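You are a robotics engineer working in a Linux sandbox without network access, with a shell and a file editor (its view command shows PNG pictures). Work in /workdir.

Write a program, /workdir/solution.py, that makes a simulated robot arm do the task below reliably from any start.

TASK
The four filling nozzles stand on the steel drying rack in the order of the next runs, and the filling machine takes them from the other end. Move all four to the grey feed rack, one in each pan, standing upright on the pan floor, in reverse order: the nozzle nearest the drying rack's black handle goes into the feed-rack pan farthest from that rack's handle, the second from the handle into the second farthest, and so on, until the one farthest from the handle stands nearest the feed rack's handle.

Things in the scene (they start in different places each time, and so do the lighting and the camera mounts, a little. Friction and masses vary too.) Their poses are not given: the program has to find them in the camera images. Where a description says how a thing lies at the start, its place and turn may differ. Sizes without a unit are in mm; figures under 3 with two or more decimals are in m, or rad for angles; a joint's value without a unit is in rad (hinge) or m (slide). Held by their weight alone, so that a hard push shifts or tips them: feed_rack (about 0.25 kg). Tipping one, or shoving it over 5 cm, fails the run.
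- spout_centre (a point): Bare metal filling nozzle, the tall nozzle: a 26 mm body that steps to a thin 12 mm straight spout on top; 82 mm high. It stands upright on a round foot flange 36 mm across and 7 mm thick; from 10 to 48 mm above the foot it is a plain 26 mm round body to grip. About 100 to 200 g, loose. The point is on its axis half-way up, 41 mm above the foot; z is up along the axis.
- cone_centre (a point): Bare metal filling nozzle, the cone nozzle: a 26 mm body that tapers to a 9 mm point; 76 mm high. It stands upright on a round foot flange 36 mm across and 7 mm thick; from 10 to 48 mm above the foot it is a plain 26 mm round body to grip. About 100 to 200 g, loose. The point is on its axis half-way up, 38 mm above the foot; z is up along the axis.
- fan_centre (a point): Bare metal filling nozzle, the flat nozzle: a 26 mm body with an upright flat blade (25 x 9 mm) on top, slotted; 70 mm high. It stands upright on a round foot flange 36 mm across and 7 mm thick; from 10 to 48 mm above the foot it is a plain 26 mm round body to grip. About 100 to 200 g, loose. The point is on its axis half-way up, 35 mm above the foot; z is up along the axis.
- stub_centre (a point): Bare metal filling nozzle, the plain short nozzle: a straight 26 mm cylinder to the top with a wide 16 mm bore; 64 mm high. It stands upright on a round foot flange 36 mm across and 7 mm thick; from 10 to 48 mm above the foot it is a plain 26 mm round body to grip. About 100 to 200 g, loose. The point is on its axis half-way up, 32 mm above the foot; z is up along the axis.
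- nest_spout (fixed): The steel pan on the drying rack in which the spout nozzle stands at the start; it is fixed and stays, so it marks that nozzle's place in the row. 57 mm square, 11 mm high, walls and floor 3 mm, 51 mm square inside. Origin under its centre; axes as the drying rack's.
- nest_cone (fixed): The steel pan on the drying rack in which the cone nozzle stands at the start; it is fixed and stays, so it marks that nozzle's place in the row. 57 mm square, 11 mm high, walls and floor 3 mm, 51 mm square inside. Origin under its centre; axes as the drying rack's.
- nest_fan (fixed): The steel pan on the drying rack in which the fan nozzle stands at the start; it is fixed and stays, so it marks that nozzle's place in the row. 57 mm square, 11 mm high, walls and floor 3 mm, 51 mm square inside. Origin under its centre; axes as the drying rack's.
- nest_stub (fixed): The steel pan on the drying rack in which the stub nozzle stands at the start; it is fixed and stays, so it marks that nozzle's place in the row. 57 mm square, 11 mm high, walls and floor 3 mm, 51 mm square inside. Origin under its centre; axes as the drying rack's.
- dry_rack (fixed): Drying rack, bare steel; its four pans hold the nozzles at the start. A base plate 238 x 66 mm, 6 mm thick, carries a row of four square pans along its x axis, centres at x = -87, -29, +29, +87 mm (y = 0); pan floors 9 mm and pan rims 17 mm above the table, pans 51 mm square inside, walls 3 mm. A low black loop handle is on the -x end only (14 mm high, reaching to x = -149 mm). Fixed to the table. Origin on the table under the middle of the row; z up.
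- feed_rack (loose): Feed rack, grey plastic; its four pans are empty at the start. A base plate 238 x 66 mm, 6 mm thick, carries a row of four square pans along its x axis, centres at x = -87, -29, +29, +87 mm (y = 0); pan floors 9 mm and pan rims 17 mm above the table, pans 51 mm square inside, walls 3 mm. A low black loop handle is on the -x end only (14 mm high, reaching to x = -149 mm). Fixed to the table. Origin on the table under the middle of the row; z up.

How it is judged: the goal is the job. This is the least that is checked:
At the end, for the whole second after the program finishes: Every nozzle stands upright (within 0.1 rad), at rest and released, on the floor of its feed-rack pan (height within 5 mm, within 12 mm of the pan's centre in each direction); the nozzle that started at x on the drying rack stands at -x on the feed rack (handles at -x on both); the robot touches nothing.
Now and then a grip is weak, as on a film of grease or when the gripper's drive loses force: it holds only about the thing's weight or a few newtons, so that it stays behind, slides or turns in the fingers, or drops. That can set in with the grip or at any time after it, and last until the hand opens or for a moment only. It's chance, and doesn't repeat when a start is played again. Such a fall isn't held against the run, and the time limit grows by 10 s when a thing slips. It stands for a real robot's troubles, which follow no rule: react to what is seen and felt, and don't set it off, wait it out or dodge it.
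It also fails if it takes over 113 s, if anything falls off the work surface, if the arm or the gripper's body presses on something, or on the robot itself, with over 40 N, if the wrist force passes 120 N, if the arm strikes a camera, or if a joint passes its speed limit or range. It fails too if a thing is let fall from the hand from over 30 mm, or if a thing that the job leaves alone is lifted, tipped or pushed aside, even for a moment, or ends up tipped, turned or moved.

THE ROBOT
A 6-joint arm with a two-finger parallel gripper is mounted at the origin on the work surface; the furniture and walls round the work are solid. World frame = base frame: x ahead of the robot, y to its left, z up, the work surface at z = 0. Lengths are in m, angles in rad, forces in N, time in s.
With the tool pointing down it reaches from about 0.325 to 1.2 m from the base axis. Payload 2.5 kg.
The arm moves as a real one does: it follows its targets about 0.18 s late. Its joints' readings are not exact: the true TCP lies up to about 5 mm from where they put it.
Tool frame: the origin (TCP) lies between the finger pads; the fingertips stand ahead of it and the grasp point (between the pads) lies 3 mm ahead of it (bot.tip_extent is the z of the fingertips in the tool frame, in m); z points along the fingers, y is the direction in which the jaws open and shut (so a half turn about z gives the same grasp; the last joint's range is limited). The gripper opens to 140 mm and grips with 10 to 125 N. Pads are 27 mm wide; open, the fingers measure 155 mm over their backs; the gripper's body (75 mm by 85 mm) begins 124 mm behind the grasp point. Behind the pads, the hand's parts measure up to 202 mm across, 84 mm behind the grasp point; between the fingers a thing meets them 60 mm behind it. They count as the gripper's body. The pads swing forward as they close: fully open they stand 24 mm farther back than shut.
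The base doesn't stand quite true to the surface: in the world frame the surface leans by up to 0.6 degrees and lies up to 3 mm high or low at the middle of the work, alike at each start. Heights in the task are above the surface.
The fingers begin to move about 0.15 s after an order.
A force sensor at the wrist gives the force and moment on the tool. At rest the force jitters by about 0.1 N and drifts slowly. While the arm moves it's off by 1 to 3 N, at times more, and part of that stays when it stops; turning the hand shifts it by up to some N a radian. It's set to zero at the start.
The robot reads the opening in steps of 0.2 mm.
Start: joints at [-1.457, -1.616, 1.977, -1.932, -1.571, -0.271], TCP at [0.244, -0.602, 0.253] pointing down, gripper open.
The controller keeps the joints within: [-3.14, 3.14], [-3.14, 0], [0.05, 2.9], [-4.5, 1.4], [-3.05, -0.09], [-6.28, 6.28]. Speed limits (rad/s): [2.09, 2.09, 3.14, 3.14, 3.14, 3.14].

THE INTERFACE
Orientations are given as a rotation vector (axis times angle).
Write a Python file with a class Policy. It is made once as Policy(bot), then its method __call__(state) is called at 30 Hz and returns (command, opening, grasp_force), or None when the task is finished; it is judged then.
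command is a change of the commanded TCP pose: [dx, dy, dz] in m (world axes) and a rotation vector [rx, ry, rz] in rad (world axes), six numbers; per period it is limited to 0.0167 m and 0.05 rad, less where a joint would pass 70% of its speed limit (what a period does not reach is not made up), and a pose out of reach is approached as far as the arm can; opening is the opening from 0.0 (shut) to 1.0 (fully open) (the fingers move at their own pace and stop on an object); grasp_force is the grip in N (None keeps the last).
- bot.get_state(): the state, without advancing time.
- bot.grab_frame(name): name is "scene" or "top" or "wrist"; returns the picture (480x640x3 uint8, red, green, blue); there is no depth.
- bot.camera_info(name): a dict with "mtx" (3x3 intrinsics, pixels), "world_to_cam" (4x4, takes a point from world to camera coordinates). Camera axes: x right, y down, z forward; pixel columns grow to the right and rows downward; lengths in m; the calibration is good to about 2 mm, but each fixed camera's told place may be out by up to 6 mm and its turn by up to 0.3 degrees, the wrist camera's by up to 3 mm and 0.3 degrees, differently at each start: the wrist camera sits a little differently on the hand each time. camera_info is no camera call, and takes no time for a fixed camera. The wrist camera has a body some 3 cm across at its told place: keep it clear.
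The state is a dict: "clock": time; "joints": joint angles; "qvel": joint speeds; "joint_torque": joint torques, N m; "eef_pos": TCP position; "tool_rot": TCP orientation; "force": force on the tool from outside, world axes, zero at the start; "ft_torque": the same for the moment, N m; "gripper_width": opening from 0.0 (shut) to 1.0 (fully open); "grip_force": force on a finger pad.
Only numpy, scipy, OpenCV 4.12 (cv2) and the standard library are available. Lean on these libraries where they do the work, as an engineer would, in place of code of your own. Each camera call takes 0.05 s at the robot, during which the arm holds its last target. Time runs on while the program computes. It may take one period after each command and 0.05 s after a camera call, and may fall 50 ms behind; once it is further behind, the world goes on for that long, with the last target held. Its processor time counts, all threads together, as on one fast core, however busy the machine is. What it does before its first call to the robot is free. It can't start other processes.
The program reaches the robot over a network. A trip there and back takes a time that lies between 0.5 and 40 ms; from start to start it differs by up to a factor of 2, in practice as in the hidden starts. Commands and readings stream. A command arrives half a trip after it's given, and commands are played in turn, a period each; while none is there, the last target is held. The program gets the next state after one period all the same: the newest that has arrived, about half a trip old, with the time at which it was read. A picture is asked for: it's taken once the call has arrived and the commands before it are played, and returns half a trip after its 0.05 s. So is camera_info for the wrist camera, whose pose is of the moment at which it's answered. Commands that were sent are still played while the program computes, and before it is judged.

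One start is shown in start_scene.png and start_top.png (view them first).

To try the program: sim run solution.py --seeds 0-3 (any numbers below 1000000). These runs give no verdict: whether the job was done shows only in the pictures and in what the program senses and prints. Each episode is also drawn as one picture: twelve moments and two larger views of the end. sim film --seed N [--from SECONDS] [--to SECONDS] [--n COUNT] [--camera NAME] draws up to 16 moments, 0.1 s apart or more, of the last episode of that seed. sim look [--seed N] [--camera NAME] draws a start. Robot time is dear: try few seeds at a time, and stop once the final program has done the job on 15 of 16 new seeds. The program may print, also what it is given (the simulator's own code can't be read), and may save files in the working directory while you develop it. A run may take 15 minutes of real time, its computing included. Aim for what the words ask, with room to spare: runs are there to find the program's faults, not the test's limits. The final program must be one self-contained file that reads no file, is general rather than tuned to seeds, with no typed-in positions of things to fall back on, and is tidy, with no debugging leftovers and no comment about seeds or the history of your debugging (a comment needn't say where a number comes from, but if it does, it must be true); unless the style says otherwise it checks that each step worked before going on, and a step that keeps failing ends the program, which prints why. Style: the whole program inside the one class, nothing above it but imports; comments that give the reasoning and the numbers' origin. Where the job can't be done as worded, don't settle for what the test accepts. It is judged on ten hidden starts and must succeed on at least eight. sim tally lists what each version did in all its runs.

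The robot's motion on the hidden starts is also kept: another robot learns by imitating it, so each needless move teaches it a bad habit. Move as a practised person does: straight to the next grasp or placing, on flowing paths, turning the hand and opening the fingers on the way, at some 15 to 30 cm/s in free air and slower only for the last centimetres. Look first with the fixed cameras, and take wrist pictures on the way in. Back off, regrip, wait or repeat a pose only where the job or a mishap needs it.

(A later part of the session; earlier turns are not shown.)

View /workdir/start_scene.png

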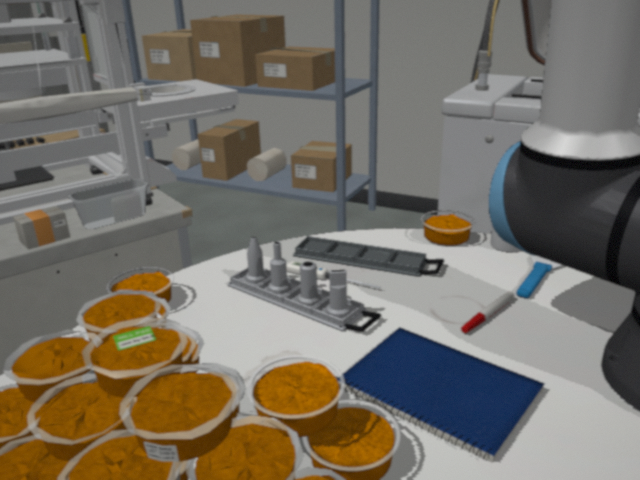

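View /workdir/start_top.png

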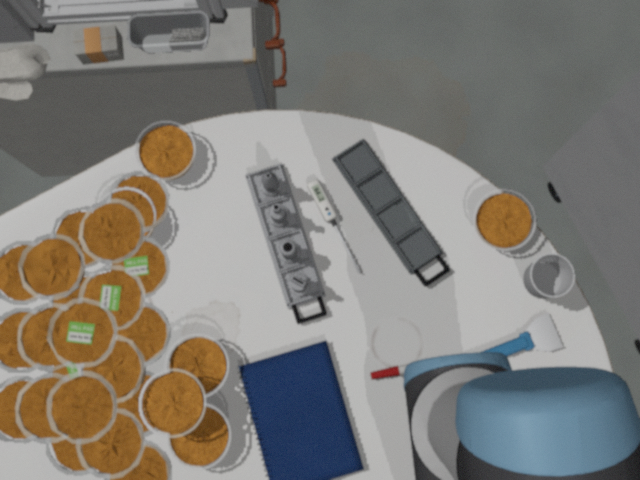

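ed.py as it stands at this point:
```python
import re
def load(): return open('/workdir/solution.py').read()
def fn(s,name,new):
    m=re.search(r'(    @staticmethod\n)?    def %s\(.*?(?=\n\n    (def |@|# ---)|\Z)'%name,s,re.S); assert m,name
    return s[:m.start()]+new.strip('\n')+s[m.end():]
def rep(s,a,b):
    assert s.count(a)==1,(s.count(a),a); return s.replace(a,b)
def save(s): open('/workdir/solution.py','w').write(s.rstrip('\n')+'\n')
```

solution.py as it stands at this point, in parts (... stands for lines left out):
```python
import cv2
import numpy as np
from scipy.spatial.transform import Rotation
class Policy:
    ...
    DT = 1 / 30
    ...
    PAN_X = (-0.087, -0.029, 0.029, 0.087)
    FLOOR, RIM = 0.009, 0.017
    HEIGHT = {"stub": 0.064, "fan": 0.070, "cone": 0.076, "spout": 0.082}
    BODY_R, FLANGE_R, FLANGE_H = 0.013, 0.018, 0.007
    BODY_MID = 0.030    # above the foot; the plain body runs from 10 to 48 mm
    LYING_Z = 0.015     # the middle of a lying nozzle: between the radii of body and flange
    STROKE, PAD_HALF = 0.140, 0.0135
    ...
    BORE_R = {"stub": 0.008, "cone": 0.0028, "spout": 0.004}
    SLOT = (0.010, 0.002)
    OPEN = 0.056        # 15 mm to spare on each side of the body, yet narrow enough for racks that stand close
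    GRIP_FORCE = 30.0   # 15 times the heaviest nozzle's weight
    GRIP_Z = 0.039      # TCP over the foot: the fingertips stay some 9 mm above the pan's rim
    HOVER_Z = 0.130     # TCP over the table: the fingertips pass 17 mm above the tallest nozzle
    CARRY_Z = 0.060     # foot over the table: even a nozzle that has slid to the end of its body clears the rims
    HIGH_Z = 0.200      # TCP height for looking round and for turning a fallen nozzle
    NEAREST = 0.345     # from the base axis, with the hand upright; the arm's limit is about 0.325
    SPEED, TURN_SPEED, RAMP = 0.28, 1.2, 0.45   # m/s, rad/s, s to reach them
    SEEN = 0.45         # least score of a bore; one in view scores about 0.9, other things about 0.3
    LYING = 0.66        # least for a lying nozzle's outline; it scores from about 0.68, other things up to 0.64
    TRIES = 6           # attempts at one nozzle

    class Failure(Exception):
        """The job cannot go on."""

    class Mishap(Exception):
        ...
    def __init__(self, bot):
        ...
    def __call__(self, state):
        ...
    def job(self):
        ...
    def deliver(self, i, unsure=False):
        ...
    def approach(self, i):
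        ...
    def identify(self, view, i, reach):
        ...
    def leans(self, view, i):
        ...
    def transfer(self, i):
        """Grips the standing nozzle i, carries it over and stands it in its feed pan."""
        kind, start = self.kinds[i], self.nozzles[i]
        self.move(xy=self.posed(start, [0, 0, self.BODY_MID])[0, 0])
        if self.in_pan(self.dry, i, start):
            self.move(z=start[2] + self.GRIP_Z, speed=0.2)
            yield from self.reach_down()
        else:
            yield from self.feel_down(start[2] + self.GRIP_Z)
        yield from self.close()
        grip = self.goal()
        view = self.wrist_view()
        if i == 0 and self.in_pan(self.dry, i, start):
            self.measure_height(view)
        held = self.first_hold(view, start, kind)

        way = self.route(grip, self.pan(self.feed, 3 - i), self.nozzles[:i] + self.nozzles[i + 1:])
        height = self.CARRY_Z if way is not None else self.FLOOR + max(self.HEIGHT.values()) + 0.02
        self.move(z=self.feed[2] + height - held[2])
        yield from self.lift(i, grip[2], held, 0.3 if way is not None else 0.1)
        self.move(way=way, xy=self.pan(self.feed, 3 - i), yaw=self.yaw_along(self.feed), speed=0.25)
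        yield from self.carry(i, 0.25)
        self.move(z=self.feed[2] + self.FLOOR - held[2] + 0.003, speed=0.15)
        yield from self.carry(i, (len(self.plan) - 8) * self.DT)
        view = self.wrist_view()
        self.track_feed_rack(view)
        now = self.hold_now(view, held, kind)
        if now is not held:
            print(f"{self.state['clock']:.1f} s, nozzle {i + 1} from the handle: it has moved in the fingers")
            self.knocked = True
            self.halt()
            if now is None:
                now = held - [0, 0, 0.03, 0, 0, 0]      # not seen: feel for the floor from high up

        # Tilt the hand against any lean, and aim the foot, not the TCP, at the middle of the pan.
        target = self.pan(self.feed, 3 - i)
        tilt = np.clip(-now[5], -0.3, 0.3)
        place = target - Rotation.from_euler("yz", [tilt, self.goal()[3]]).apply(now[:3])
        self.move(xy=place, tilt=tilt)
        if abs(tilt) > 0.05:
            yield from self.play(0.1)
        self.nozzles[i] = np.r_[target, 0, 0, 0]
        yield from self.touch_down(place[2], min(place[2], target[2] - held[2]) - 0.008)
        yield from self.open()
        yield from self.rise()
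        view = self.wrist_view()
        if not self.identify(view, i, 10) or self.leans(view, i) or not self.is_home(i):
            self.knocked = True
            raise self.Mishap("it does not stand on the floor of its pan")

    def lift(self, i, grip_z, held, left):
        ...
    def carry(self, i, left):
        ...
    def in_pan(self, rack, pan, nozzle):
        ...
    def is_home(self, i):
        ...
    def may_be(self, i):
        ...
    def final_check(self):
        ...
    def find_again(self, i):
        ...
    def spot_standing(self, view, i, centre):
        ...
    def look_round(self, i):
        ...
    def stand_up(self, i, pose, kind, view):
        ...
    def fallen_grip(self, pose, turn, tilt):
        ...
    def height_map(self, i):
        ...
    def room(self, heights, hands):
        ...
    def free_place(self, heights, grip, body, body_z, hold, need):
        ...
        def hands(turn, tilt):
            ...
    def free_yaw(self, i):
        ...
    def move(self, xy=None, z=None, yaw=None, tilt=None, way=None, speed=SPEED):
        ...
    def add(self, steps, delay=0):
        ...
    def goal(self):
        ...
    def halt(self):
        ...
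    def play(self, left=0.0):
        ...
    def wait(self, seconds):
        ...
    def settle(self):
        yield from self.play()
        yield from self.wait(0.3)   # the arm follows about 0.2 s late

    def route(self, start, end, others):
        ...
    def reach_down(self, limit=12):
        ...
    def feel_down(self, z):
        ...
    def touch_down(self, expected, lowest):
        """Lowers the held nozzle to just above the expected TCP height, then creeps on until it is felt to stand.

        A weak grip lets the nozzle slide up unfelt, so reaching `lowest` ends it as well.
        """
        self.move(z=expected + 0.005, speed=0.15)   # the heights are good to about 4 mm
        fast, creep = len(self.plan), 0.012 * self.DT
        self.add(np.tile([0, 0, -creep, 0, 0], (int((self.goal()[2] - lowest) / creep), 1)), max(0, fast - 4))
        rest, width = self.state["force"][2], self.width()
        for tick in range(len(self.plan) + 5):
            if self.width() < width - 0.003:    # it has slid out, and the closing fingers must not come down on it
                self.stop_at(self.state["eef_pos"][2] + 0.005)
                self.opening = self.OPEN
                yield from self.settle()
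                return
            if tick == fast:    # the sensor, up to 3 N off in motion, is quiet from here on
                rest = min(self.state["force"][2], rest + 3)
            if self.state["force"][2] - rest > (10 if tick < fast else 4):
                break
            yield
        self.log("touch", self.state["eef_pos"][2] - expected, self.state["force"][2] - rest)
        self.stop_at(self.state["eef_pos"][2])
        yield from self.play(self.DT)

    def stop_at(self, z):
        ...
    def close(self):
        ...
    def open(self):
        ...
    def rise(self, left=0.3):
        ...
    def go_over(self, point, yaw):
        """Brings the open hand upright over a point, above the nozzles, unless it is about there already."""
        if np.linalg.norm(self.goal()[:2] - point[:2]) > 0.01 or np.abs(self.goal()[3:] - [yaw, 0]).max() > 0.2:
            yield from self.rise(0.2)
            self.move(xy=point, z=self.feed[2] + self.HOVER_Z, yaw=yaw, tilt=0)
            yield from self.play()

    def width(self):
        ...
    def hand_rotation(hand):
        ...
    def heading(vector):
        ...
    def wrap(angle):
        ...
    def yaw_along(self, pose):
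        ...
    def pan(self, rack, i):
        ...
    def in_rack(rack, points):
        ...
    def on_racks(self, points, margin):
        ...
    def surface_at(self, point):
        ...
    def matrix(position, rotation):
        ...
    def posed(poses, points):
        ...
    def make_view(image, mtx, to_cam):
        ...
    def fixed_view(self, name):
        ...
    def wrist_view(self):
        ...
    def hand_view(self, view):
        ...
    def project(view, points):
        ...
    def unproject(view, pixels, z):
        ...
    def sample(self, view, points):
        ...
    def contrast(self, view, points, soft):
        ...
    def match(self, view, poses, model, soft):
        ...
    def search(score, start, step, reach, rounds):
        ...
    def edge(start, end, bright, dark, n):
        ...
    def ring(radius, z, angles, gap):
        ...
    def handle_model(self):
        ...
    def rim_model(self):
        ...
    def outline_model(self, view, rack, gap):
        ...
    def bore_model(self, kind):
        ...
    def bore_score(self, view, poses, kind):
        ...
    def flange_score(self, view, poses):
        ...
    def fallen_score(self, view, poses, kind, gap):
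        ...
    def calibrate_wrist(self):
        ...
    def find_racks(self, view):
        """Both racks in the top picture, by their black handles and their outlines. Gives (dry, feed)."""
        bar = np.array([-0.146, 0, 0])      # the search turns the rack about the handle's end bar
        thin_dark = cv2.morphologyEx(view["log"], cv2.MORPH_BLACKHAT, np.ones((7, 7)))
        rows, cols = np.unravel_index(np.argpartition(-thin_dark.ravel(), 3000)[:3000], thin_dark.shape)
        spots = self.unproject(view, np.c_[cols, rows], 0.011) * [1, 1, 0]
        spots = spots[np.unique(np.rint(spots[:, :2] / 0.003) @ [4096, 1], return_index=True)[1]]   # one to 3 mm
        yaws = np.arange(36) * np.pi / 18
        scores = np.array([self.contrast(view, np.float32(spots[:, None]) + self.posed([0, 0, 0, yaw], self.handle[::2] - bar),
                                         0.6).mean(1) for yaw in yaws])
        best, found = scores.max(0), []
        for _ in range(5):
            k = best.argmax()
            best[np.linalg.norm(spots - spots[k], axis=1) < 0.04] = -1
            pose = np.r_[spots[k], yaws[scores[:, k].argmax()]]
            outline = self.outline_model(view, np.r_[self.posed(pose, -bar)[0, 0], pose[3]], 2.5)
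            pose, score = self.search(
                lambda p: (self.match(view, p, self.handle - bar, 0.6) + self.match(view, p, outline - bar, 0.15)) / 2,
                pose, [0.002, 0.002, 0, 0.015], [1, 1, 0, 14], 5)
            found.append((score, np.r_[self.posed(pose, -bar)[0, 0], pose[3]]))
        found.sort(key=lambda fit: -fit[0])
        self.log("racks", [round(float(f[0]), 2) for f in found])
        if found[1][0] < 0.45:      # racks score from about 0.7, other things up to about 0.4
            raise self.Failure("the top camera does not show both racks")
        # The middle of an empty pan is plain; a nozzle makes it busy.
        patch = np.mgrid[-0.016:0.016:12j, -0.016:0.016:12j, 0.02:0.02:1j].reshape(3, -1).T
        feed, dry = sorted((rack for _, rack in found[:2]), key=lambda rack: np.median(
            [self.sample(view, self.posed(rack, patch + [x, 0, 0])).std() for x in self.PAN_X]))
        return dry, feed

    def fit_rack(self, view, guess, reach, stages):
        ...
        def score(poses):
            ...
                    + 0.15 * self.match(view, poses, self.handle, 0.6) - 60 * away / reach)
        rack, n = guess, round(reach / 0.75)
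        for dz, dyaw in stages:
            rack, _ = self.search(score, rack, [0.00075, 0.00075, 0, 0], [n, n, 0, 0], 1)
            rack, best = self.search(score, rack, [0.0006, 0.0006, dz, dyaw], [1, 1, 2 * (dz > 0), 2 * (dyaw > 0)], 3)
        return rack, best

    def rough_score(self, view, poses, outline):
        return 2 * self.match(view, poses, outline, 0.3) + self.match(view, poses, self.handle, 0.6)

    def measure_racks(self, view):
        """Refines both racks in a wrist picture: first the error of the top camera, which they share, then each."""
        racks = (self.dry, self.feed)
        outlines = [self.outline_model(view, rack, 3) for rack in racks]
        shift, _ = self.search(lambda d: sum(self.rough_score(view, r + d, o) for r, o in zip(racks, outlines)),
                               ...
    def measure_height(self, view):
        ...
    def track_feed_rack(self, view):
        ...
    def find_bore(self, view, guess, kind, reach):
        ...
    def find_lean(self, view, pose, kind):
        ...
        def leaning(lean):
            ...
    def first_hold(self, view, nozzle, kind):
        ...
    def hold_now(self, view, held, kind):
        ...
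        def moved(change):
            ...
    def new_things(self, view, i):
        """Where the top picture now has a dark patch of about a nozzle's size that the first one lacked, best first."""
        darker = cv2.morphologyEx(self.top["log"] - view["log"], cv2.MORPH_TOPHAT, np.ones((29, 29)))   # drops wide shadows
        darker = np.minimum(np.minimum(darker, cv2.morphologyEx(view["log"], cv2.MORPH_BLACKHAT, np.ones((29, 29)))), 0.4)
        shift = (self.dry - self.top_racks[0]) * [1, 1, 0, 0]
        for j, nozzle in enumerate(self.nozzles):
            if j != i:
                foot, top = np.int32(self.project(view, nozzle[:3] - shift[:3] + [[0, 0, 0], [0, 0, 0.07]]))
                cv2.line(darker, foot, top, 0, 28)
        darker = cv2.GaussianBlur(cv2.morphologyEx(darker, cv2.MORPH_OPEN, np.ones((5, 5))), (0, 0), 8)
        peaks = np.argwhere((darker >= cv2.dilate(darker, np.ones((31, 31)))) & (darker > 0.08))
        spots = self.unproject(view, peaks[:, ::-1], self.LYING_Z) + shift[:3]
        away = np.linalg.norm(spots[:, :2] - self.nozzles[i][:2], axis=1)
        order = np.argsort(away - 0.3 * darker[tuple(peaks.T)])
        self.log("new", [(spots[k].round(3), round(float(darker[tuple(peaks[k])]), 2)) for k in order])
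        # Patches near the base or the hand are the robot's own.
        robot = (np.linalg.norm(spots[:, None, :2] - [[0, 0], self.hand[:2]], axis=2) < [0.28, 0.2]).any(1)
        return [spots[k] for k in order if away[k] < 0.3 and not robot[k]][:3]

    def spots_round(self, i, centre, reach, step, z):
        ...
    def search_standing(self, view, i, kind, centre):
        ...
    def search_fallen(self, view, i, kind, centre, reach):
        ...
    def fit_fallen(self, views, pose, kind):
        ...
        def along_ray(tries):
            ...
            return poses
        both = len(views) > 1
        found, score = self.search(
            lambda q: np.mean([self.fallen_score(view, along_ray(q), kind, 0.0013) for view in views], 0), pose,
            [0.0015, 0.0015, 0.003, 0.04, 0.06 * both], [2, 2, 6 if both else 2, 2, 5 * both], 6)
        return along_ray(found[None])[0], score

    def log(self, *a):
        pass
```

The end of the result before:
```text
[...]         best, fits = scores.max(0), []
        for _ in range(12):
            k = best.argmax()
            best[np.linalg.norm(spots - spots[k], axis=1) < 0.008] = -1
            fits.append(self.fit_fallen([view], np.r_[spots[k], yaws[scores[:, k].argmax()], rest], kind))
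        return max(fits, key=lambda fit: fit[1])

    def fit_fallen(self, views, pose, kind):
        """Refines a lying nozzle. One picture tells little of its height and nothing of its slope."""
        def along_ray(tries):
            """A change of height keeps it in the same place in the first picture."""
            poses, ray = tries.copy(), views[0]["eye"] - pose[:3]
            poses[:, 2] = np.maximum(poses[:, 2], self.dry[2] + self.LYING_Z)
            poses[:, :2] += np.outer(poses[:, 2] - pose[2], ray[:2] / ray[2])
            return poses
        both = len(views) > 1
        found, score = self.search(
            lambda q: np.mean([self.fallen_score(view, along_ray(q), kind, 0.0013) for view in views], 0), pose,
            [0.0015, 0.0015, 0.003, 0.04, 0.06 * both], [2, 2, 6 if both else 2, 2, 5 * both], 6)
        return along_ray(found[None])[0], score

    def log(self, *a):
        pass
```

```bash
cd /workdir; python3 - <<'E'
import pickle,numpy as np,glob
for f,a in (('479864',11.55),('237687',23.3),('231496',10.5)):
    S=[s for s in pickle.load(open(f'd/r_{f}.pkl','rb'))['s'] if a<s['clock']<a+1.5]
    print(f); print(' F',' '.join('%4.0f'%s['grip_force'] for s in S)); print(' z',' '.join('%4.0f'%(s['eef_pos'][2]*1e3) for s in S)); print(' c',' '.join('%4.0f'%(s['cmd'][2]*1e3) for s in S)); print(' w',' '.join('%4.1f'%(s['gripper_width']*140) for s in S))
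E
sed -n 176,420p solution.py
```

```text
479864
 F    0   29   30   30   30   30   15    8    6    5    5    1    1    2    3    4    5    5    5    5    5    5    5    5    6    6    6    6    6    6    6    6    6    6    6    6    6    6    6    6    6    5    5
 z   44   44   44   44   44   44   44   44   44   45   46   47   48   49   49   49   49   49   49   48   48   48   47   47   46   46   46   45   45   44   44   44   43   43   43   42   42   42   41   41   41   41   41
 c   44   44   44   44   45   47   50   50   50   50   50   49   49   48   48   47   47   47   46   46   45   45   45   44   44   43   43   43   42   42   41   41   41   41   41   41   41   41   42   42   42   42   42
 w 27.5 24.4 24.4 24.4 24.4 24.4 25.1 25.6 25.8 25.8 25.8 25.8 25.6 25.6 25.6 25.4 25.4 25.4 25.4 25.4 25.4 25.4 25.4 25.4 25.4 25.4 25.4 25.4 25.4 25.4 25.4 25.4 25.4 25.4 25.4 25.4 25.4 25.4 25.4 25.4 25.4 25.4 25.4
237687
 F   29   30   30   30   30   17   14   12   12   12   12   11   11   11   11   11   11   11   11   12   12   12   12   12   12   12   12   12   12   13   13   13   13   13   13   13   13   13   12   12   12   12
 z   45   45   45   45   45   45   45   45   45   46   48   48   49   50   50   50   50   49   49   49   48   48   48   47   47   46   46   46   45   45   44   44   44   43   43   42   42   42   42   42   42   42
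 c   44   45   45   46   48   51   51   51   51   50   50   49   49   48   48   47   47   47   46   46   45   45   45   44   44   43   43   43   42   42   41   41   41   41   41   41   42   42   42   42   42   42
 w 23.8 23.8 23.8 23.8 23.8 24.5 24.7 24.7 24.7 24.7 24.7 24.7 24.7 24.7 24.7 24.7 24.7 24.7 24.7 24.7 24.7 24.7 24.7 24.7 24.7 24.7 24.7 24.7 24.7 24.7 24.7 24.7 24.7 24.7 24.7 24.7 24.7 24.7 24.7 24.7 24.7 24.7
231496
 F    8   30   30   30   30   29   22   10    8    7    7    7    7    7    7    7    7    7    7    7    7    7    7    7    7    7    7    8    8    8    8    8    8    8    7    7    7    7    7    7    7    7    7
 z   41   41   41   41   41   41   41   41   41   42   43   44   45   46   46   46   46   46   46   45   45   45   44   44   43   43   43   42   42   41   41   41   40   40   39   39   39   38   38   38   38   38   38
 c   41   41   41   41   42   44   47   47   47   47   47   46   46   45   45   44   44   44   43   43   42   42   42   41   41   40   40   40   39   39   38   38   38   38   38   38   38   38   39   39   39   39   39
 w 25.4 24.7 24.7 24.7 24.7 24.7 25.1 25.4 25.4 25.4 25.4 25.4 25.4 25.4 25.4 25.4 25.4 25.4 25.4 25.4 25.4 25.4 25.4 25.4 25.4 25.4 25.4 25.4 25.4 25.4 25.4 25.4 25.4 25.4 25.4 25.4 25.4 25.4 25.4 25.4 25.4 25.4 25.4
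            if now is None:
                now = held - [0, 0, 0.03, 0, 0, 0]      # not seen: feel for the floor from high up

        # Tilt the hand against any lean, and aim the foot, not the TCP, at the middle of the pan.
        target = self.pan(self.feed, 3 - i)
        tilt = np.clip(-now[5], -0.3, 0.3)
        place = target - Rotation.from_euler("yz", [tilt, self.goal()[3]]).apply(now[:3])
        self.move(xy=place, tilt=tilt)
        if abs(tilt) > 0.05:
            yield from self.play(0.1)
        self.nozzles[i] = np.r_[target, 0, 0, 0]
        yield from self.touch_down(place[2], min(place[2], target[2] - held[2]) - 0.008)
        yield from self.open()
        yield from self.rise()
        view = self.wrist_view()
        if not self.identify(view, i, 10) or self.leans(view, i) or not self.is_home(i):
            self.knocked = True
            raise self.Mishap("it does not stand on the floor of its pan")

    def lift(self, i, grip_z, held, left):
        """Plays the lift until `left` s remain. A nozzle that does not come along is put back where it stood."""
        firm = True
        while firm and len(self.plan) * self.DT > left + 1e-6:
            yield
            firm = self.state["grip_force"] > 0.5 * self.GRIP_FORCE
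        slid = 0.0
        if firm:
            view = self.wrist_view()
            now = self.hold_now(view, held, self.kinds[i])
            if now is held:
                return
            rise = view["tcp"][2] - grip_z
            slid = rise if now is None else held[2] - now[2]
            if slid > rise - 0.002:
                raise self.Mishap("it stayed behind")
        self.plan = self.plan[:0]
        yield from self.touch_down(grip_z + slid, grip_z - 0.003)
        raise self.Mishap("it slid in the fingers" if firm else "the grip gave way")

    def carry(self, i, left):
        """Plays the plan until `left` s remain, feeling whether the fingers close past the nozzle's body."""
        while len(self.plan) * self.DT > left + 1e-6:
            if self.width() < 2 * self.BODY_R - 0.006:
                lost, self.knocked = self.state["eef_pos"], True
                self.halt()
                yield from self.settle()
                if self.width() > 0.004:    # it hangs by its thin top: stand it down rather than let it fall
                    lost = self.hand
                    yield from self.touch_down(self.hand[2] - 0.005, self.hand[2] - 0.035)
                self.nozzles[i] = np.r_[lost[:2], self.surface_at(lost), 0, 0, 0]
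                raise self.Mishap("it slipped out of the fingers")
            yield

    def in_pan(self, rack, pan, nozzle):
        """Upright on the floor of that pan: the flange has 7.5 mm of play there, and a rim tilts it by 0.2 rad."""
        offset = self.in_rack(rack, nozzle) - [self.PAN_X[pan], 0]
        return np.abs(offset).max() < 0.009 and np.hypot(*nozzle[4:]) < 0.1

    def is_home(self, i):
        return self.in_pan(self.feed, 3 - i, self.nozzles[i])

    def may_be(self, i):
        return [self.kinds[i]] if self.kinds[i] else [kind for kind in self.HEIGHT if kind not in self.kinds]

    def final_check(self):
        """Sees all four still in their pans as the hand comes to rest, and puts right any that was knocked."""
        for _ in range(3):
            # Over the second pan, which is the last to be filled, every top is in view between the fingers.
            yield from self.go_over(self.pan(self.feed, 1), self.yaw_along(self.feed))
            yield from self.rise()
            yield from self.settle()
            view = self.wrist_view()
            wrong = []
            for i, kind in enumerate(self.kinds):
                pose, score = self.find_bore(view, self.nozzles[i], kind, 6)
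                self.log("final", i, score, (pose - self.nozzles[i])[:2] * 1e3)
                if score < self.SEEN:
                    wrong.append(i)
            if not wrong:
                return
            self.knocked = True
            for i in wrong:
                yield from self.deliver(i, unsure=True)
        raise self.Failure("the nozzles do not all stay in their pans")

    # ------------------------------------------------------------------ after a mishap

    def find_again(self, i):
        """Finds nozzle i wherever it has got to, stands it up if it lies, and ends with the hand over it."""
        for _ in range(4):
            yield from self.go_over(self.nozzles[i], self.free_yaw(i))
            yield from self.settle()
            if self.knocked:
                yield from self.wait(0.6)   # let it stop rocking or rolling
            view = self.wrist_view()
            self.track_feed_rack(view)
            stands = yield from self.spot_standing(view, i, self.nozzles[i])
            fallen = None if stands else (yield from self.look_round(i))
            if not fallen:
                yield from self.go_over(self.nozzles[i], self.free_yaw(i))
                return
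            yield from self.stand_up(i, *fallen)
        raise self.Failure(f"nozzle {i + 1} from the handle fell and cannot be stood up")

    def spot_standing(self, view, i, centre):
        """Whether nozzle i stands near the centre, perhaps askew; if so, its pose is noted."""
        fits = [fit for kind in self.may_be(i) for fit in self.search_standing(view, i, kind, centre)]
        if not fits:
            return False
        _, pose, kind = max(fits, key=lambda fit: fit[0])
        self.log("standing", fits)
        if not (self.in_pan(self.dry, i, pose) or self.in_pan(self.feed, 3 - i, pose)):
            # A dark dot low on the table can look like a bore, but it seems to move when seen from elsewhere.
            radius = np.linalg.norm(pose[:2])
            stances = (pose[:2], pose[:2] * max(1 - 0.05 / radius, self.NEAREST / radius))
            yield from self.go_over(max(stances, key=lambda xy: np.linalg.norm(xy - self.hand[:2])), self.hand[3])
            yield from self.settle()
            second = self.wrist_view()
            score, pose, kind = max(
                ((*self.search(lambda p: self.bore_score(second, p, k), guess, [0.0007, 0.0007, 0, 0, 0, 0],
                               [2, 2, 0, 0, 0, 0], 2)[::-1], k) for _, guess, k in fits), key=lambda fit: fit[0])
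            self.log("parallax", score)
            if score < self.SEEN:
                return False
        self.nozzles[i], self.kinds[i] = pose, kind
        return True

    def look_round(self, i):
        """Searches for nozzle i, which may have rolled far. Gives (pose, kind, picture) if it lies, None if it stands."""
        # Back along the way in, out of the top camera's view of the racks.
        lost, self.knocked = self.nozzles[i][:3], True
        aside = min(self.heading(self.dry), self.heading(self.feed)) - 0.65
        self.move(z=self.start[2])
        yield from self.play(0.6)
        self.move(xy=0.43 * np.array([np.cos(aside), np.sin(aside)]), yaw=aside, tilt=0)
        yield from self.settle()
        # On a rack it may not stand out from above, but it does not roll there: try last where it was lost.
        for spot, reach in [(spot, 0.035) for spot in self.new_things(self.fixed_view("top"), i)] + [(lost, 0.07)]:
            radius, yaw = np.linalg.norm(spot[:2]), self.heading(spot)
            # The fingers hide what is behind the TCP; near the base the hand leans to look under itself.
            self.move(xy=spot * max(1 - 0.04 / radius, self.NEAREST / radius), z=self.HIGH_Z, yaw=yaw,
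                      tilt=np.clip(3 * (self.NEAREST + 0.04 - radius), 0, 0.5))
            yield from self.settle()
            view = self.wrist_view()
            if (yield from self.spot_standing(view, i, spot)):
                return None
            pose, score, kind = max(((*self.search_fallen(view, i, kind, spot, reach), kind) for kind in self.may_be(i)),
                                    key=lambda fit: fit[1])
            self.log("fallen", spot, pose, score, kind)
            if score > self.LYING:
                return pose, kind, view
        raise self.Failure(f"nozzle {i + 1} from the handle fell and cannot be found")

    def stand_up(self, i, pose, kind, view):
        """Grips a lying nozzle with the hand leaning towards its top, and swings the hand over to stand it up.

        Where there is no room to lean, it is only laid down in a better place.
        """
        heights = self.height_map(i)
        pose[3] = self.heading(pose) + self.wrap(pose[3] - self.heading(pose))
        # Grips as (turn, tilt). The first two serve to stand it up, the rest only to move it.
        options = [(0, 0.6), (0, 0.45)] + [(turn, tilt) for tilt in (0, 0.3, 0.55) for turn in
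                                           sorted((0, -np.pi * np.sign(pose[3] - self.heading(pose))),
                                                  key=lambda turn: abs(pose[3] + turn - self.heading(pose)))]
        room = self.room(heights, np.array([self.fallen_grip(pose, *option) for option in options]))
        self.log("room", room)
        choice = np.argmax(np.minimum(room, 0.005))
        if room[choice] < -0.02:
            raise self.Failure(f"nozzle {i + 1} from the handle lies where the hand cannot get at it")
        turn, tilt = options[choice]
        grip = self.fallen_grip(pose, turn, tilt)
        self.opening = 0.044
        self.move(xy=grip, yaw=grip[3], tilt=tilt)
        yield from self.play(0.3)
        self.move(z=self.dry[2] + self.HOVER_Z)
        yield from self.settle()
        # A second picture, from another side, gives the height and the slope, and shows that it lies still.
        second = self.wrist_view()
        pose, _ = self.fit_fallen([view, second], pose, kind)
        self.nozzles[i] = np.r_[pose[:2], self.surface_at(pose), 0, 0, 0]
        score = self.fallen_score(second, pose[None], kind, 0.0013)[0]
        self.log("two views", pose, score)
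        if score < 0.75 * self.LYING:    # the fingers hide part of it now
            return
        grip = self.fallen_grip(pose, turn, tilt)
        self.move(xy=grip, yaw=grip[3])
        yield from self.play(0.2)
        yield from self.feel_down(grip[2])
        if self.goal()[2] > grip[2] + 0.005:    # a finger stands on a rack: draw it in to the nozzle's side
            self.opening = 2 * self.BODY_R + 0.002
            yield from self.wait(0.4)
            yield from self.feel_down(grip[2])
        yield from self.close()
        grip = self.goal()
        body = Rotation.from_euler("yz", grip[:2:-1]).inv().apply(pose[:3] - grip[:3]) * [1, 0, 1]

        if choice < 2:
            # Stop 0.15 rad short of upright, to keep the hand high: it settles by itself from as far as 0.5 rad.
            lean = 0.15
            body_z = self.BODY_MID * np.cos(lean) + self.FLANGE_R * np.sin(lean)
            swung = tilt + lean - pose[4]
            place, spot = self.free_place(heights, grip, body, body_z, (0, swung), (0, swung))
        else:
            place, spot = self.free_place(heights, grip, body, self.LYING_Z, (turn, tilt), options[0])
        self.log("place", place, spot)
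        self.move(z=self.HIGH_Z - 0.05)
        yield from self.carry(i, 0.2)
        self.move(xy=place, yaw=place[3], tilt=place[4])
        yield from self.carry(i, 0.1)
        self.nozzles[i] = np.r_[spot, 0, 0, 0]
        yield from self.touch_down(place[2] + 0.005, place[2] - 0.012)
        yield from self.open()
        yield from self.rise(0.0)

    def fallen_grip(self, pose, turn, tilt):
        """The hand pose whose pads reach 11 mm below the axis of a lying nozzle, which is 4 mm short of the table."""
        along = self.bot.tip_extent - (0.011 - self.PAD_HALF * np.sin(tilt)) / np.cos(tilt)
        yaw = pose[3] + turn
        return np.r_[pose[:3] + Rotation.from_euler("yz", [tilt, yaw]).apply([0, 0, along]), yaw, tilt]

    def height_map(self, i):
        """A cautious guess at the height of everything but nozzle i, in 5 mm cells, from the first top picture."""
        cells = np.mgrid[0:200, -100:140].transpose(1, 2, 0) * 0.005
        ground = np.dstack([cells - (self.dry - self.top_racks[0])[:2], np.zeros(cells.shape[:2])])
        colour = cv2.remap(cv2.blur(self.top["image"], (3, 3)), self.project(self.top, ground), None, cv2.INTER_LINEAR)
        racks = self.on_racks(cells, 0.005)
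        around = self.on_racks(cells, 0.06) & ~racks
        cluttered = np.abs(colour / np.median(colour[around], axis=0) - 1).max(2) > 0.15
        wide = cv2.morphologyEx(np.uint8(cluttered & ~self.on_racks(cells, 0.02)), cv2.MORPH_OPEN, np.ones((7, 7))) > 0
        coloured = cv2.cvtColor(colour, cv2.COLOR_RGB2HSV)[..., 1] > 100
        heights = np.select([wide & coloured, wide, cluttered | racks], [0.2, 0.11, 0.02], 0.0)
        for j, nozzle in enumerate(self.nozzles):
            if j != i:
                heights[np.linalg.norm(cells - nozzle[:2], axis=2) < self.FLANGE_R + 0.005] = 0.095
        return heights

    def room(self, heights, hands):
        """The least gap under the hand in each of the poses; negative also where the wrist is too near the base."""
        # Boxes in the hand's frame (x, y, height over the TCP, in mm): fingers, linkage, body, camera, wrist.
        boxes = (((-14, 14), (-40, 40), (15, 55)), ((-18, 18), (-70, 70), (55, 120)), ((-40, 40), (-45, 45), (120, 220)),
                 ((60, 110), (0, 50), (175, 225)), ((-60, 60), (-60, 60), (220, 400)))
        points = 1e-3 * np.vstack([np.stack(np.meshgrid(*[np.linspace(*side, n) for side, n in zip(box, (2, 5, 4))]), -1)
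                                   .reshape(-1, 3) for box in boxes])
        turns = Rotation.from_euler("yz", hands[:, :2:-1]).as_matrix()
        world = points @ turns.transpose(0, 2, 1) + hands[:, None, :3]
```

```bash
cd /workdir; cat > e9.py <<'E'
from ed import *
s=load()
s=fn(s,'lift','''
    def lift(self, i, grip_z, held, left):
        """Plays the lift until `left` s remain. A nozzle that does not come along is put back where it stood."""
        while len(self.plan) * self.DT > left + 1e-6:
            yield
            if self.state["grip_force"] < 0.5 * self.GRIP_FORCE:
                if self.hand[2] - grip_z < 0.012:   # the arm, being late, has hardly moved yet
                    self.stop_at(grip_z)
                    yield from self.wait(0.2)
                else:
                    self.halt()
                    yield from self.touch_down(grip_z, grip_z - 0.003)
                raise self.Mishap("the grip gave way")
        view = self.wrist_view()
        now = self.hold_now(view, held, self.kinds[i])
        if now is held:
            return
        if now is None or held[2] - now[2] > view["tcp"][2] - grip_z - 0.002:
            raise self.Mishap("it stayed behind")
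        self.halt()
        yield from self.touch_down(grip_z + held[2] - now[2], grip_z - 0.003)
        raise self.Mishap("it slid in the fingers")
''')
s=rep(s,"        yield from self.play(self.DT)\n","        yield from self.play()\n")
open('logged.py','w').write(s)
s=re.sub(r'\n *self\.log\(.*','',s)
s=rep(s,"\n\n    def log(self, *a):\n        pass","")
s=rep(s,'''            wrong = []
            for i, kind in enumerate(self.kinds):
                pose, score = self.find_bore(view, self.nozzles[i], kind, 6)
                if score < self.SEEN:
                    wrong.append(i)
''','''            wrong = [i for i in range(4) if self.find_bore(view, self.nozzles[i], self.kinds[i], 6)[1] < self.SEEN]
''')
s=rep(s,"one in view scores about 0.9, other things about 0.3","one in view scores about 0.9, an empty pan about 0.3")
s=rep(s,"racks score from about 0.7, other","racks score from about 0.6, other")
s=rep(s,'''            score, pose, kind = max(
                ((*self.search(lambda p: self.bore_score(second, p, k), guess, [0.0007, 0.0007, 0, 0, 0, 0],
                               [2, 2, 0, 0, 0, 0], 2)[::-1], k) for _, guess, k in fits), key=lambda fit: fit[0])
''','''            pose, score, kind = max(
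                ((*self.search(lambda p: self.bore_score(second, p, k), guess, [0.0007, 0.0007, 0, 0, 0, 0],
                               [2, 2, 0, 0, 0, 0], 2), k) for _, guess, k in fits), key=lambda fit: fit[1])
''')
s=rep(s,'''        darker = cv2.morphologyEx(self.top["log"] - view["log"], cv2.MORPH_TOPHAT, np.ones((29, 29)))   # drops wide shadows
        darker = np.minimum(np.minimum(darker, cv2.morphologyEx(view["log"], cv2.MORPH_BLACKHAT, np.ones((29, 29)))), 0.4)
        shift = (self.dry - self.top_racks[0]) * [1, 1, 0, 0]
        for j, nozzle in enumerate(self.nozzles):
            if j != i:
''','''        wider = np.ones((29, 29))   # 47 mm: wider than a nozzle, narrower than most shadows
        darker = np.minimum(cv2.morphologyEx(self.top["log"] - view["log"], cv2.MORPH_TOPHAT, wider),
                            cv2.morphologyEx(view["log"], cv2.MORPH_BLACKHAT, wider)).clip(0, 0.4)
        shift = (self.dry - self.top_racks[0]) * [1, 1, 0, 0]   # the top camera's error
        for j, nozzle in enumerate(self.nozzles):
            if j != i:      # blank out the others
''')
s=rep(s,'''        scores = np.array([self.contrast(view, np.float32(spots[:, None]) + self.posed([0, 0, 0, yaw], self.handle[::2] - bar),
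                                         0.6).mean(1) for yaw in yaws])
''','''        handles = [self.posed([0, 0, 0, yaw], self.handle[::2] - bar) for yaw in yaws]
        scores = np.array([self.contrast(view, np.float32(spots[:, None]) + h, 0.6).mean(1) for h in handles])
''')
s=rep(s,'''        boxes = (((-14, 14), (-40, 40), (15, 55)), ((-18, 18), (-70, 70), (55, 120)), ((-40, 40), (-45, 45), (120, 220)),
                 ((60, 110), (0, 50), (175, 225)), ((-60, 60), (-60, 60), (220, 400)))
        points = 1e-3 * np.vstack([np.stack(np.meshgrid(*[np.linspace(*side, n) for side, n in zip(box, (2, 5, 4))]), -1)
                                   .reshape(-1, 3) for box in boxes])
''','''        boxes = (((-14, 14), (-40, 40), (15, 55)), ((-18, 18), (-70, 70), (55, 120)),
                 ((-40, 40), (-45, 45), (120, 220)), ((60, 110), (0, 50), (175, 225)),
                 ((-60, 60), (-60, 60), (220, 400)))
        points = 1e-3 * np.vstack([np.mgrid[x[0]:x[1]:2j, y[0]:y[1]:5j, z[0]:z[1]:4j].reshape(3, -1).T
                                   for x, y, z in boxes])
''')
s=rep(s,'''        heights = np.select(''','''        # Wide coloured things may be stacked tubs, other wide ones a cup; thin ones lie flat.
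        heights = np.select(''')
s=rep(s,'''        self.move(z=self.feed[2] + self.FLOOR - held[2] + 0.003, speed=0.15)
''','''        # Begin the descent, and look at pan and nozzle once more before it has got far.
        self.move(z=self.feed[2] + self.FLOOR - held[2] + 0.003, speed=0.15)
''')
s=rep(s,'''        way = self.route(grip,''','''        # Carry it low and round the others where there is a way, else over them.
        way = self.route(grip,''')
s=rep(s,'''    def may_be(self, i):
''','''    def may_be(self, i):
        """The kinds that nozzle i can be: each kind occurs once."""
''')
s=rep(s,'''    def rough_score(self, view, poses, outline):
''','''    def rough_score(self, view, poses, outline):
        """Outline and handle alone: less exact than the rims, but with a single peak."""
''')
save(s)
E
python3 e9.py; grep -n 'log(' solution.py; awk 'length>120{print FILENAME": "FNR": "length}' solution.py; python3 -m pyflakes solution.py; python3 -c "import solution"; wc -l solution.py; sed -n 420,640p solution.py
```

```text
658:        log = np.log(np.float32(cv2.cvtColor(image, cv2.COLOR_RGB2GRAY)) + 15)
solution.py: 301: 122
solution.py: 319: 121
solution.py: 740: 122
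solution.py: 750: 121
solution.py: 935: 121
1043 solution.py
        return np.minimum(gap.min(1), 3 * spare)

    def free_place(self, heights, grip, body, body_z, hold, need):
        """A bare spot near by for the nozzle in the fingers, and the hand's pose there.

        `body` is where the nozzle's middle is in the hand, `body_z` how high it ends up. `hold` is the hand's
        (turn, tilt) as it lets go, `need` the one for which there must be room.
        """
        bare = cv2.distanceTransform(np.uint8(heights == 0), cv2.DIST_L2, 5)[::3, ::3] * 0.005
        cells = np.mgrid[0:200:3, -100:140:3].transpose(1, 2, 0) * 0.005
        bare[np.linalg.norm(cells, axis=2) < self.NEAREST + 0.06] = 0
        spots = cells[bare > min(0.055, 0.8 * bare.max())]
        if not len(spots):
            raise self.Failure("there is no free place for a fallen nozzle")
        spots = np.repeat(spots[np.argsort(np.linalg.norm(spots - grip[:2], axis=1))[:120]], 24, axis=0)
        yaws = np.arctan2(spots[:, 1], spots[:, 0]) + np.resize(np.linspace(-np.pi, np.pi, 24), len(spots))

        def hands(turn, tilt):
            poses = np.c_[spots, np.tile([self.dry[2] + body_z, turn, tilt], (len(spots), 1))]
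            poses[:, 3] += yaws
            poses[:, :3] -= Rotation.from_euler("yz", poses[:, :2:-1]).apply(body)
            return poses
        places = hands(*hold)
        room = np.minimum(self.room(heights, places), self.room(heights, hands(*need)))
        room[np.abs(places[:, 3] - np.arctan2(spots[:, 1], spots[:, 0])) > np.pi] = -1      # the last joint's range
        cost = np.linalg.norm(spots - grip[:2], axis=1) + 0.04 * np.abs(places[:, 3] - grip[3])
        best = np.argmin(cost - 20 * np.minimum(room, 0.02))
        return places[best], np.r_[spots[best], self.dry[2]]

    def free_yaw(self, i):
        """A yaw for gripping nozzle i that keeps the open fingers off the others, as near the usual one as can be."""
        rack = min(self.dry, self.feed, key=lambda rack: abs(self.in_rack(rack, self.nozzles[i])[1]))
        yaws = self.yaw_along(rack) + np.array([0, 0.5, -0.5, 1.0, -1.0, 1.5])
        fingers = self.posed([[*self.nozzles[i][:3], yaw] for yaw in yaws], [[0, 0.033, 0], [0, -0.033, 0]])
        others = np.array(self.nozzles[:i] + self.nozzles[i + 1:])[:, :2]
        gaps = np.linalg.norm(fingers[:, :, None, :2] - others, axis=3).min((1, 2))
        return yaws[np.argmax(np.minimum(gaps, 0.033))]

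    # ------------------------------------------------------------------ moving the hand

    def move(self, xy=None, z=None, yaw=None, tilt=None, way=None, speed=SPEED):
        """Adds a smooth stroke to the plan, starting now. Strokes that overlap add up to a rounded path.

        It goes from where the plan ends to the coordinates given, along `way` (offsets in x and y) if there is one.
        """
        goal = self.goal()
        wanted = [*(xy[:2] if xy is not None else (None, None)), z, yaw, tilt]
        change = np.array([0.0 if w is None else w - g for w, g in zip(wanted, goal)])
        if np.abs(change).max() < 1e-5:
            return
        track = np.linspace(0 * change, change, 2 if way is None else len(way))
        if way is not None:
            track[:, :2] = way
        turn = np.linalg.norm(change[3:]) / self.TURN_SPEED * speed / (len(track) - 1)
        arc = np.r_[0, np.cumsum(np.maximum(np.linalg.norm(np.diff(track[:, :3], axis=0), axis=1), turn))]
        # Cosine ramps up to `speed`; a stroke too short to reach it keeps the same acceleration.
        ramp = np.clip(np.sqrt(arc[-1] * self.RAMP / speed), 0.15, self.RAMP)
        t = (np.arange(np.ceil(max(arc[-1] / speed + ramp, 2 * ramp) / self.DT)) + 0.5) * self.DT
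        pace = 1 - np.cos(np.pi * np.minimum(np.minimum(t, t[::-1]) / ramp, 1))
        done = np.r_[0, np.cumsum(pace)] / pace.sum() * arc[-1]
        self.add(np.diff([np.interp(done, arc, column) for column in track.T]).T)

    def add(self, steps, delay=0):
        self.plan = np.pad(self.plan, ((0, max(0, delay + len(steps) - len(self.plan))), (0, 0)))
        self.plan[delay:delay + len(steps)] += steps

    def goal(self):
        return self.hand + self.plan.sum(0)

    def halt(self):
        self.plan = self.plan[:1] * np.linspace(0.75, 0, 4)[:, None] if len(self.plan) else self.plan

    def play(self, left=0.0):
        while len(self.plan) * self.DT > left + 1e-6:
            yield

    def wait(self, seconds):
        for _ in range(round(seconds / self.DT)):
            yield

    def settle(self):
        yield from self.play()
        yield from self.wait(0.3)   # the arm follows about 0.2 s late

    def route(self, start, end, others):
        """The shortest gentle curve that carries a nozzle past the others; None if it has to go over them."""
        chord = end[:2] - start[:2]
        side = np.array([-chord[1], chord[0]]) / max(np.linalg.norm(chord), 1e-6)
        u = np.linspace(0, 1, 60)[:, None]
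        a, b = np.mgrid[-0.1:0.1:21j, -0.1:0.1:21j].reshape(2, -1, 1, 1)
        ways = u * chord + 3 * u * (1 - u) * (a * (1 - u) + b * u) * side
        length = np.linalg.norm(np.diff(ways, axis=1), axis=2).sum(1)
        for other in others:    # 13 mm of its body, 24 mm to a fingertip's corner, 11 mm to spare
            length[np.linalg.norm(start[:2] + ways - other[:2], axis=2).min(1) < 0.048] = np.inf
        return ways[length.argmin()] if np.isfinite(length.min()) else None

    def reach_down(self, limit=12):
        """Plays the descent of the open fingers, and stops just above anything they come down on with `limit` N."""
        rest = self.state["force"][2]
        for _ in range(len(self.plan) + 3):
            if self.state["force"][2] - rest > limit:
                self.stop_at(self.state["eef_pos"][2] + 0.002)
                yield from self.settle()
                return
            yield

    def feel_down(self, z):
        """A descent where something may be in the way: the last 3 cm are slow enough for the arm to stop in time."""
        if self.goal()[2] > z + 0.035:
            self.move(z=z + 0.03, speed=0.12)
            yield from self.play(0.2)
        self.move(z=z, speed=0.025)
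        yield from self.reach_down(6)

    def touch_down(self, expected, lowest):
        """Lowers the held nozzle to just above the expected TCP height, then creeps on until it is felt to stand.

        A weak grip lets the nozzle slide up unfelt, so reaching `lowest` ends it as well.
        """
        self.move(z=expected + 0.005, speed=0.15)   # the heights are good to about 4 mm
        fast, creep = len(self.plan), 0.012 * self.DT
        self.add(np.tile([0, 0, -creep, 0, 0], (int((self.goal()[2] - lowest) / creep), 1)), max(0, fast - 4))
        rest, width = self.state["force"][2], self.width()
        for tick in range(len(self.plan) + 5):
            if self.width() < width - 0.003:    # it has slid out, and the closing fingers must not come down on it
                self.stop_at(self.state["eef_pos"][2] + 0.005)
                self.opening = self.OPEN
                yield from self.settle()
                return
            if tick == fast:    # the sensor, up to 3 N off in motion, is quiet from here on
                rest = min(self.state["force"][2], rest + 3)
            if self.state["force"][2] - rest > (10 if tick < fast else 4):
                break
            yield
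        self.stop_at(self.state["eef_pos"][2])
        yield from self.play()

    def stop_at(self, z):
        """Takes back the lead that the command has over the arm, so that it does not press on."""
        lead = z - self.hand[2]
        n = int(abs(lead) / 0.015) + 1
        self.plan = np.tile([0, 0, lead / n, 0, 0], (n, 1))

    def close(self):
        """Shuts the fingers and makes sure that they press on a nozzle's body."""
        self.opening = 0.0
        yield from self.wait(0.25)
        for _ in range(15):
            before = self.width()
            yield
            if abs(self.width() - before) < 0.0003 and self.state["grip_force"] > 0.5 * self.GRIP_FORCE:
                break
        if abs(self.width() - 2 * self.BODY_R) > 0.005:
            raise self.Mishap(f"the fingers shut to {1e3 * self.width():.0f} mm, not on its body")
        if self.state["grip_force"] < 0.5 * self.GRIP_FORCE:
            raise self.Mishap("the grip is weak")

    def open(self):
        if self.opening == 0:
            self.opening = self.OPEN
            yield from self.wait(0.2)   # they start 0.15 s late, and the arm follows later still
        self.opening = self.OPEN

    def rise(self, left=0.3):
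        """Goes up until the fingertips are clear of the nozzles; with 0.3 s left, the next stroke may begin."""
        self.move(z=max(self.goal()[2], self.feed[2] + self.HOVER_Z))
        yield from self.play(left)

    def go_over(self, point, yaw):
        """Brings the open hand upright over a point, above the nozzles, unless it is about there already."""
        if np.linalg.norm(self.goal()[:2] - point[:2]) > 0.01 or np.abs(self.goal()[3:] - [yaw, 0]).max() > 0.2:
            yield from self.rise(0.2)
            self.move(xy=point, z=self.feed[2] + self.HOVER_Z, yaw=yaw, tilt=0)
            yield from self.play()

    def width(self):
        return self.state["gripper_width"] * self.STROKE

    # ------------------------------------------------------------------ geometry

    @staticmethod
    def hand_rotation(hand):
        return Rotation.from_euler("xyz", [np.pi, hand[4], hand[3]])

    @staticmethod
    def heading(vector):
        return np.arctan2(vector[1], vector[0])

    @staticmethod
    def wrap(angle):
        return (angle + np.pi) % (2 * np.pi) - np.pi

    def yaw_along(self, pose):
        """The hand's yaw with the jaws across a rack's row and the wrist camera on the side away from the base."""
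        return self.heading(pose) + self.wrap(2 * (pose[3] - self.heading(pose))) / 2

    def pan(self, rack, i):
        return self.posed(rack, [self.PAN_X[i], 0, self.FLOOR])[0, 0].astype(float)

    @staticmethod
    def in_rack(rack, points):
        c, s = np.cos(rack[3]), np.sin(rack[3])
        return (points[..., :2] - rack[:2]) @ np.array([[c, -s], [s, c]])

    def on_racks(self, points, margin):
        """Which points are within `margin` of either rack: from x = -149 to 119 mm with its handle, 66 mm wide."""
        return np.any([(np.abs(self.in_rack(rack, points) + [0.015, 0]) < np.add([0.134, 0.033], margin)).all(-1)
                       for rack in (self.dry, self.feed)], 0)

    def surface_at(self, point):
        """The height of the foot of a nozzle standing there: on the table, on a pan's floor or half on a rim."""
        for rack in (self.dry, self.feed):
            x, y = self.in_rack(rack, point)
            off = max(np.abs(x - np.array(self.PAN_X)).min(), abs(y))
            if off < 0.04:
                return rack[2] + (self.FLOOR if off < 0.01 else (self.FLOOR + self.RIM) / 2)
        return (self.dry[2] + self.feed[2]) / 2

    @staticmethod
    def matrix(position, rotation):
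        m = np.eye(4)
```

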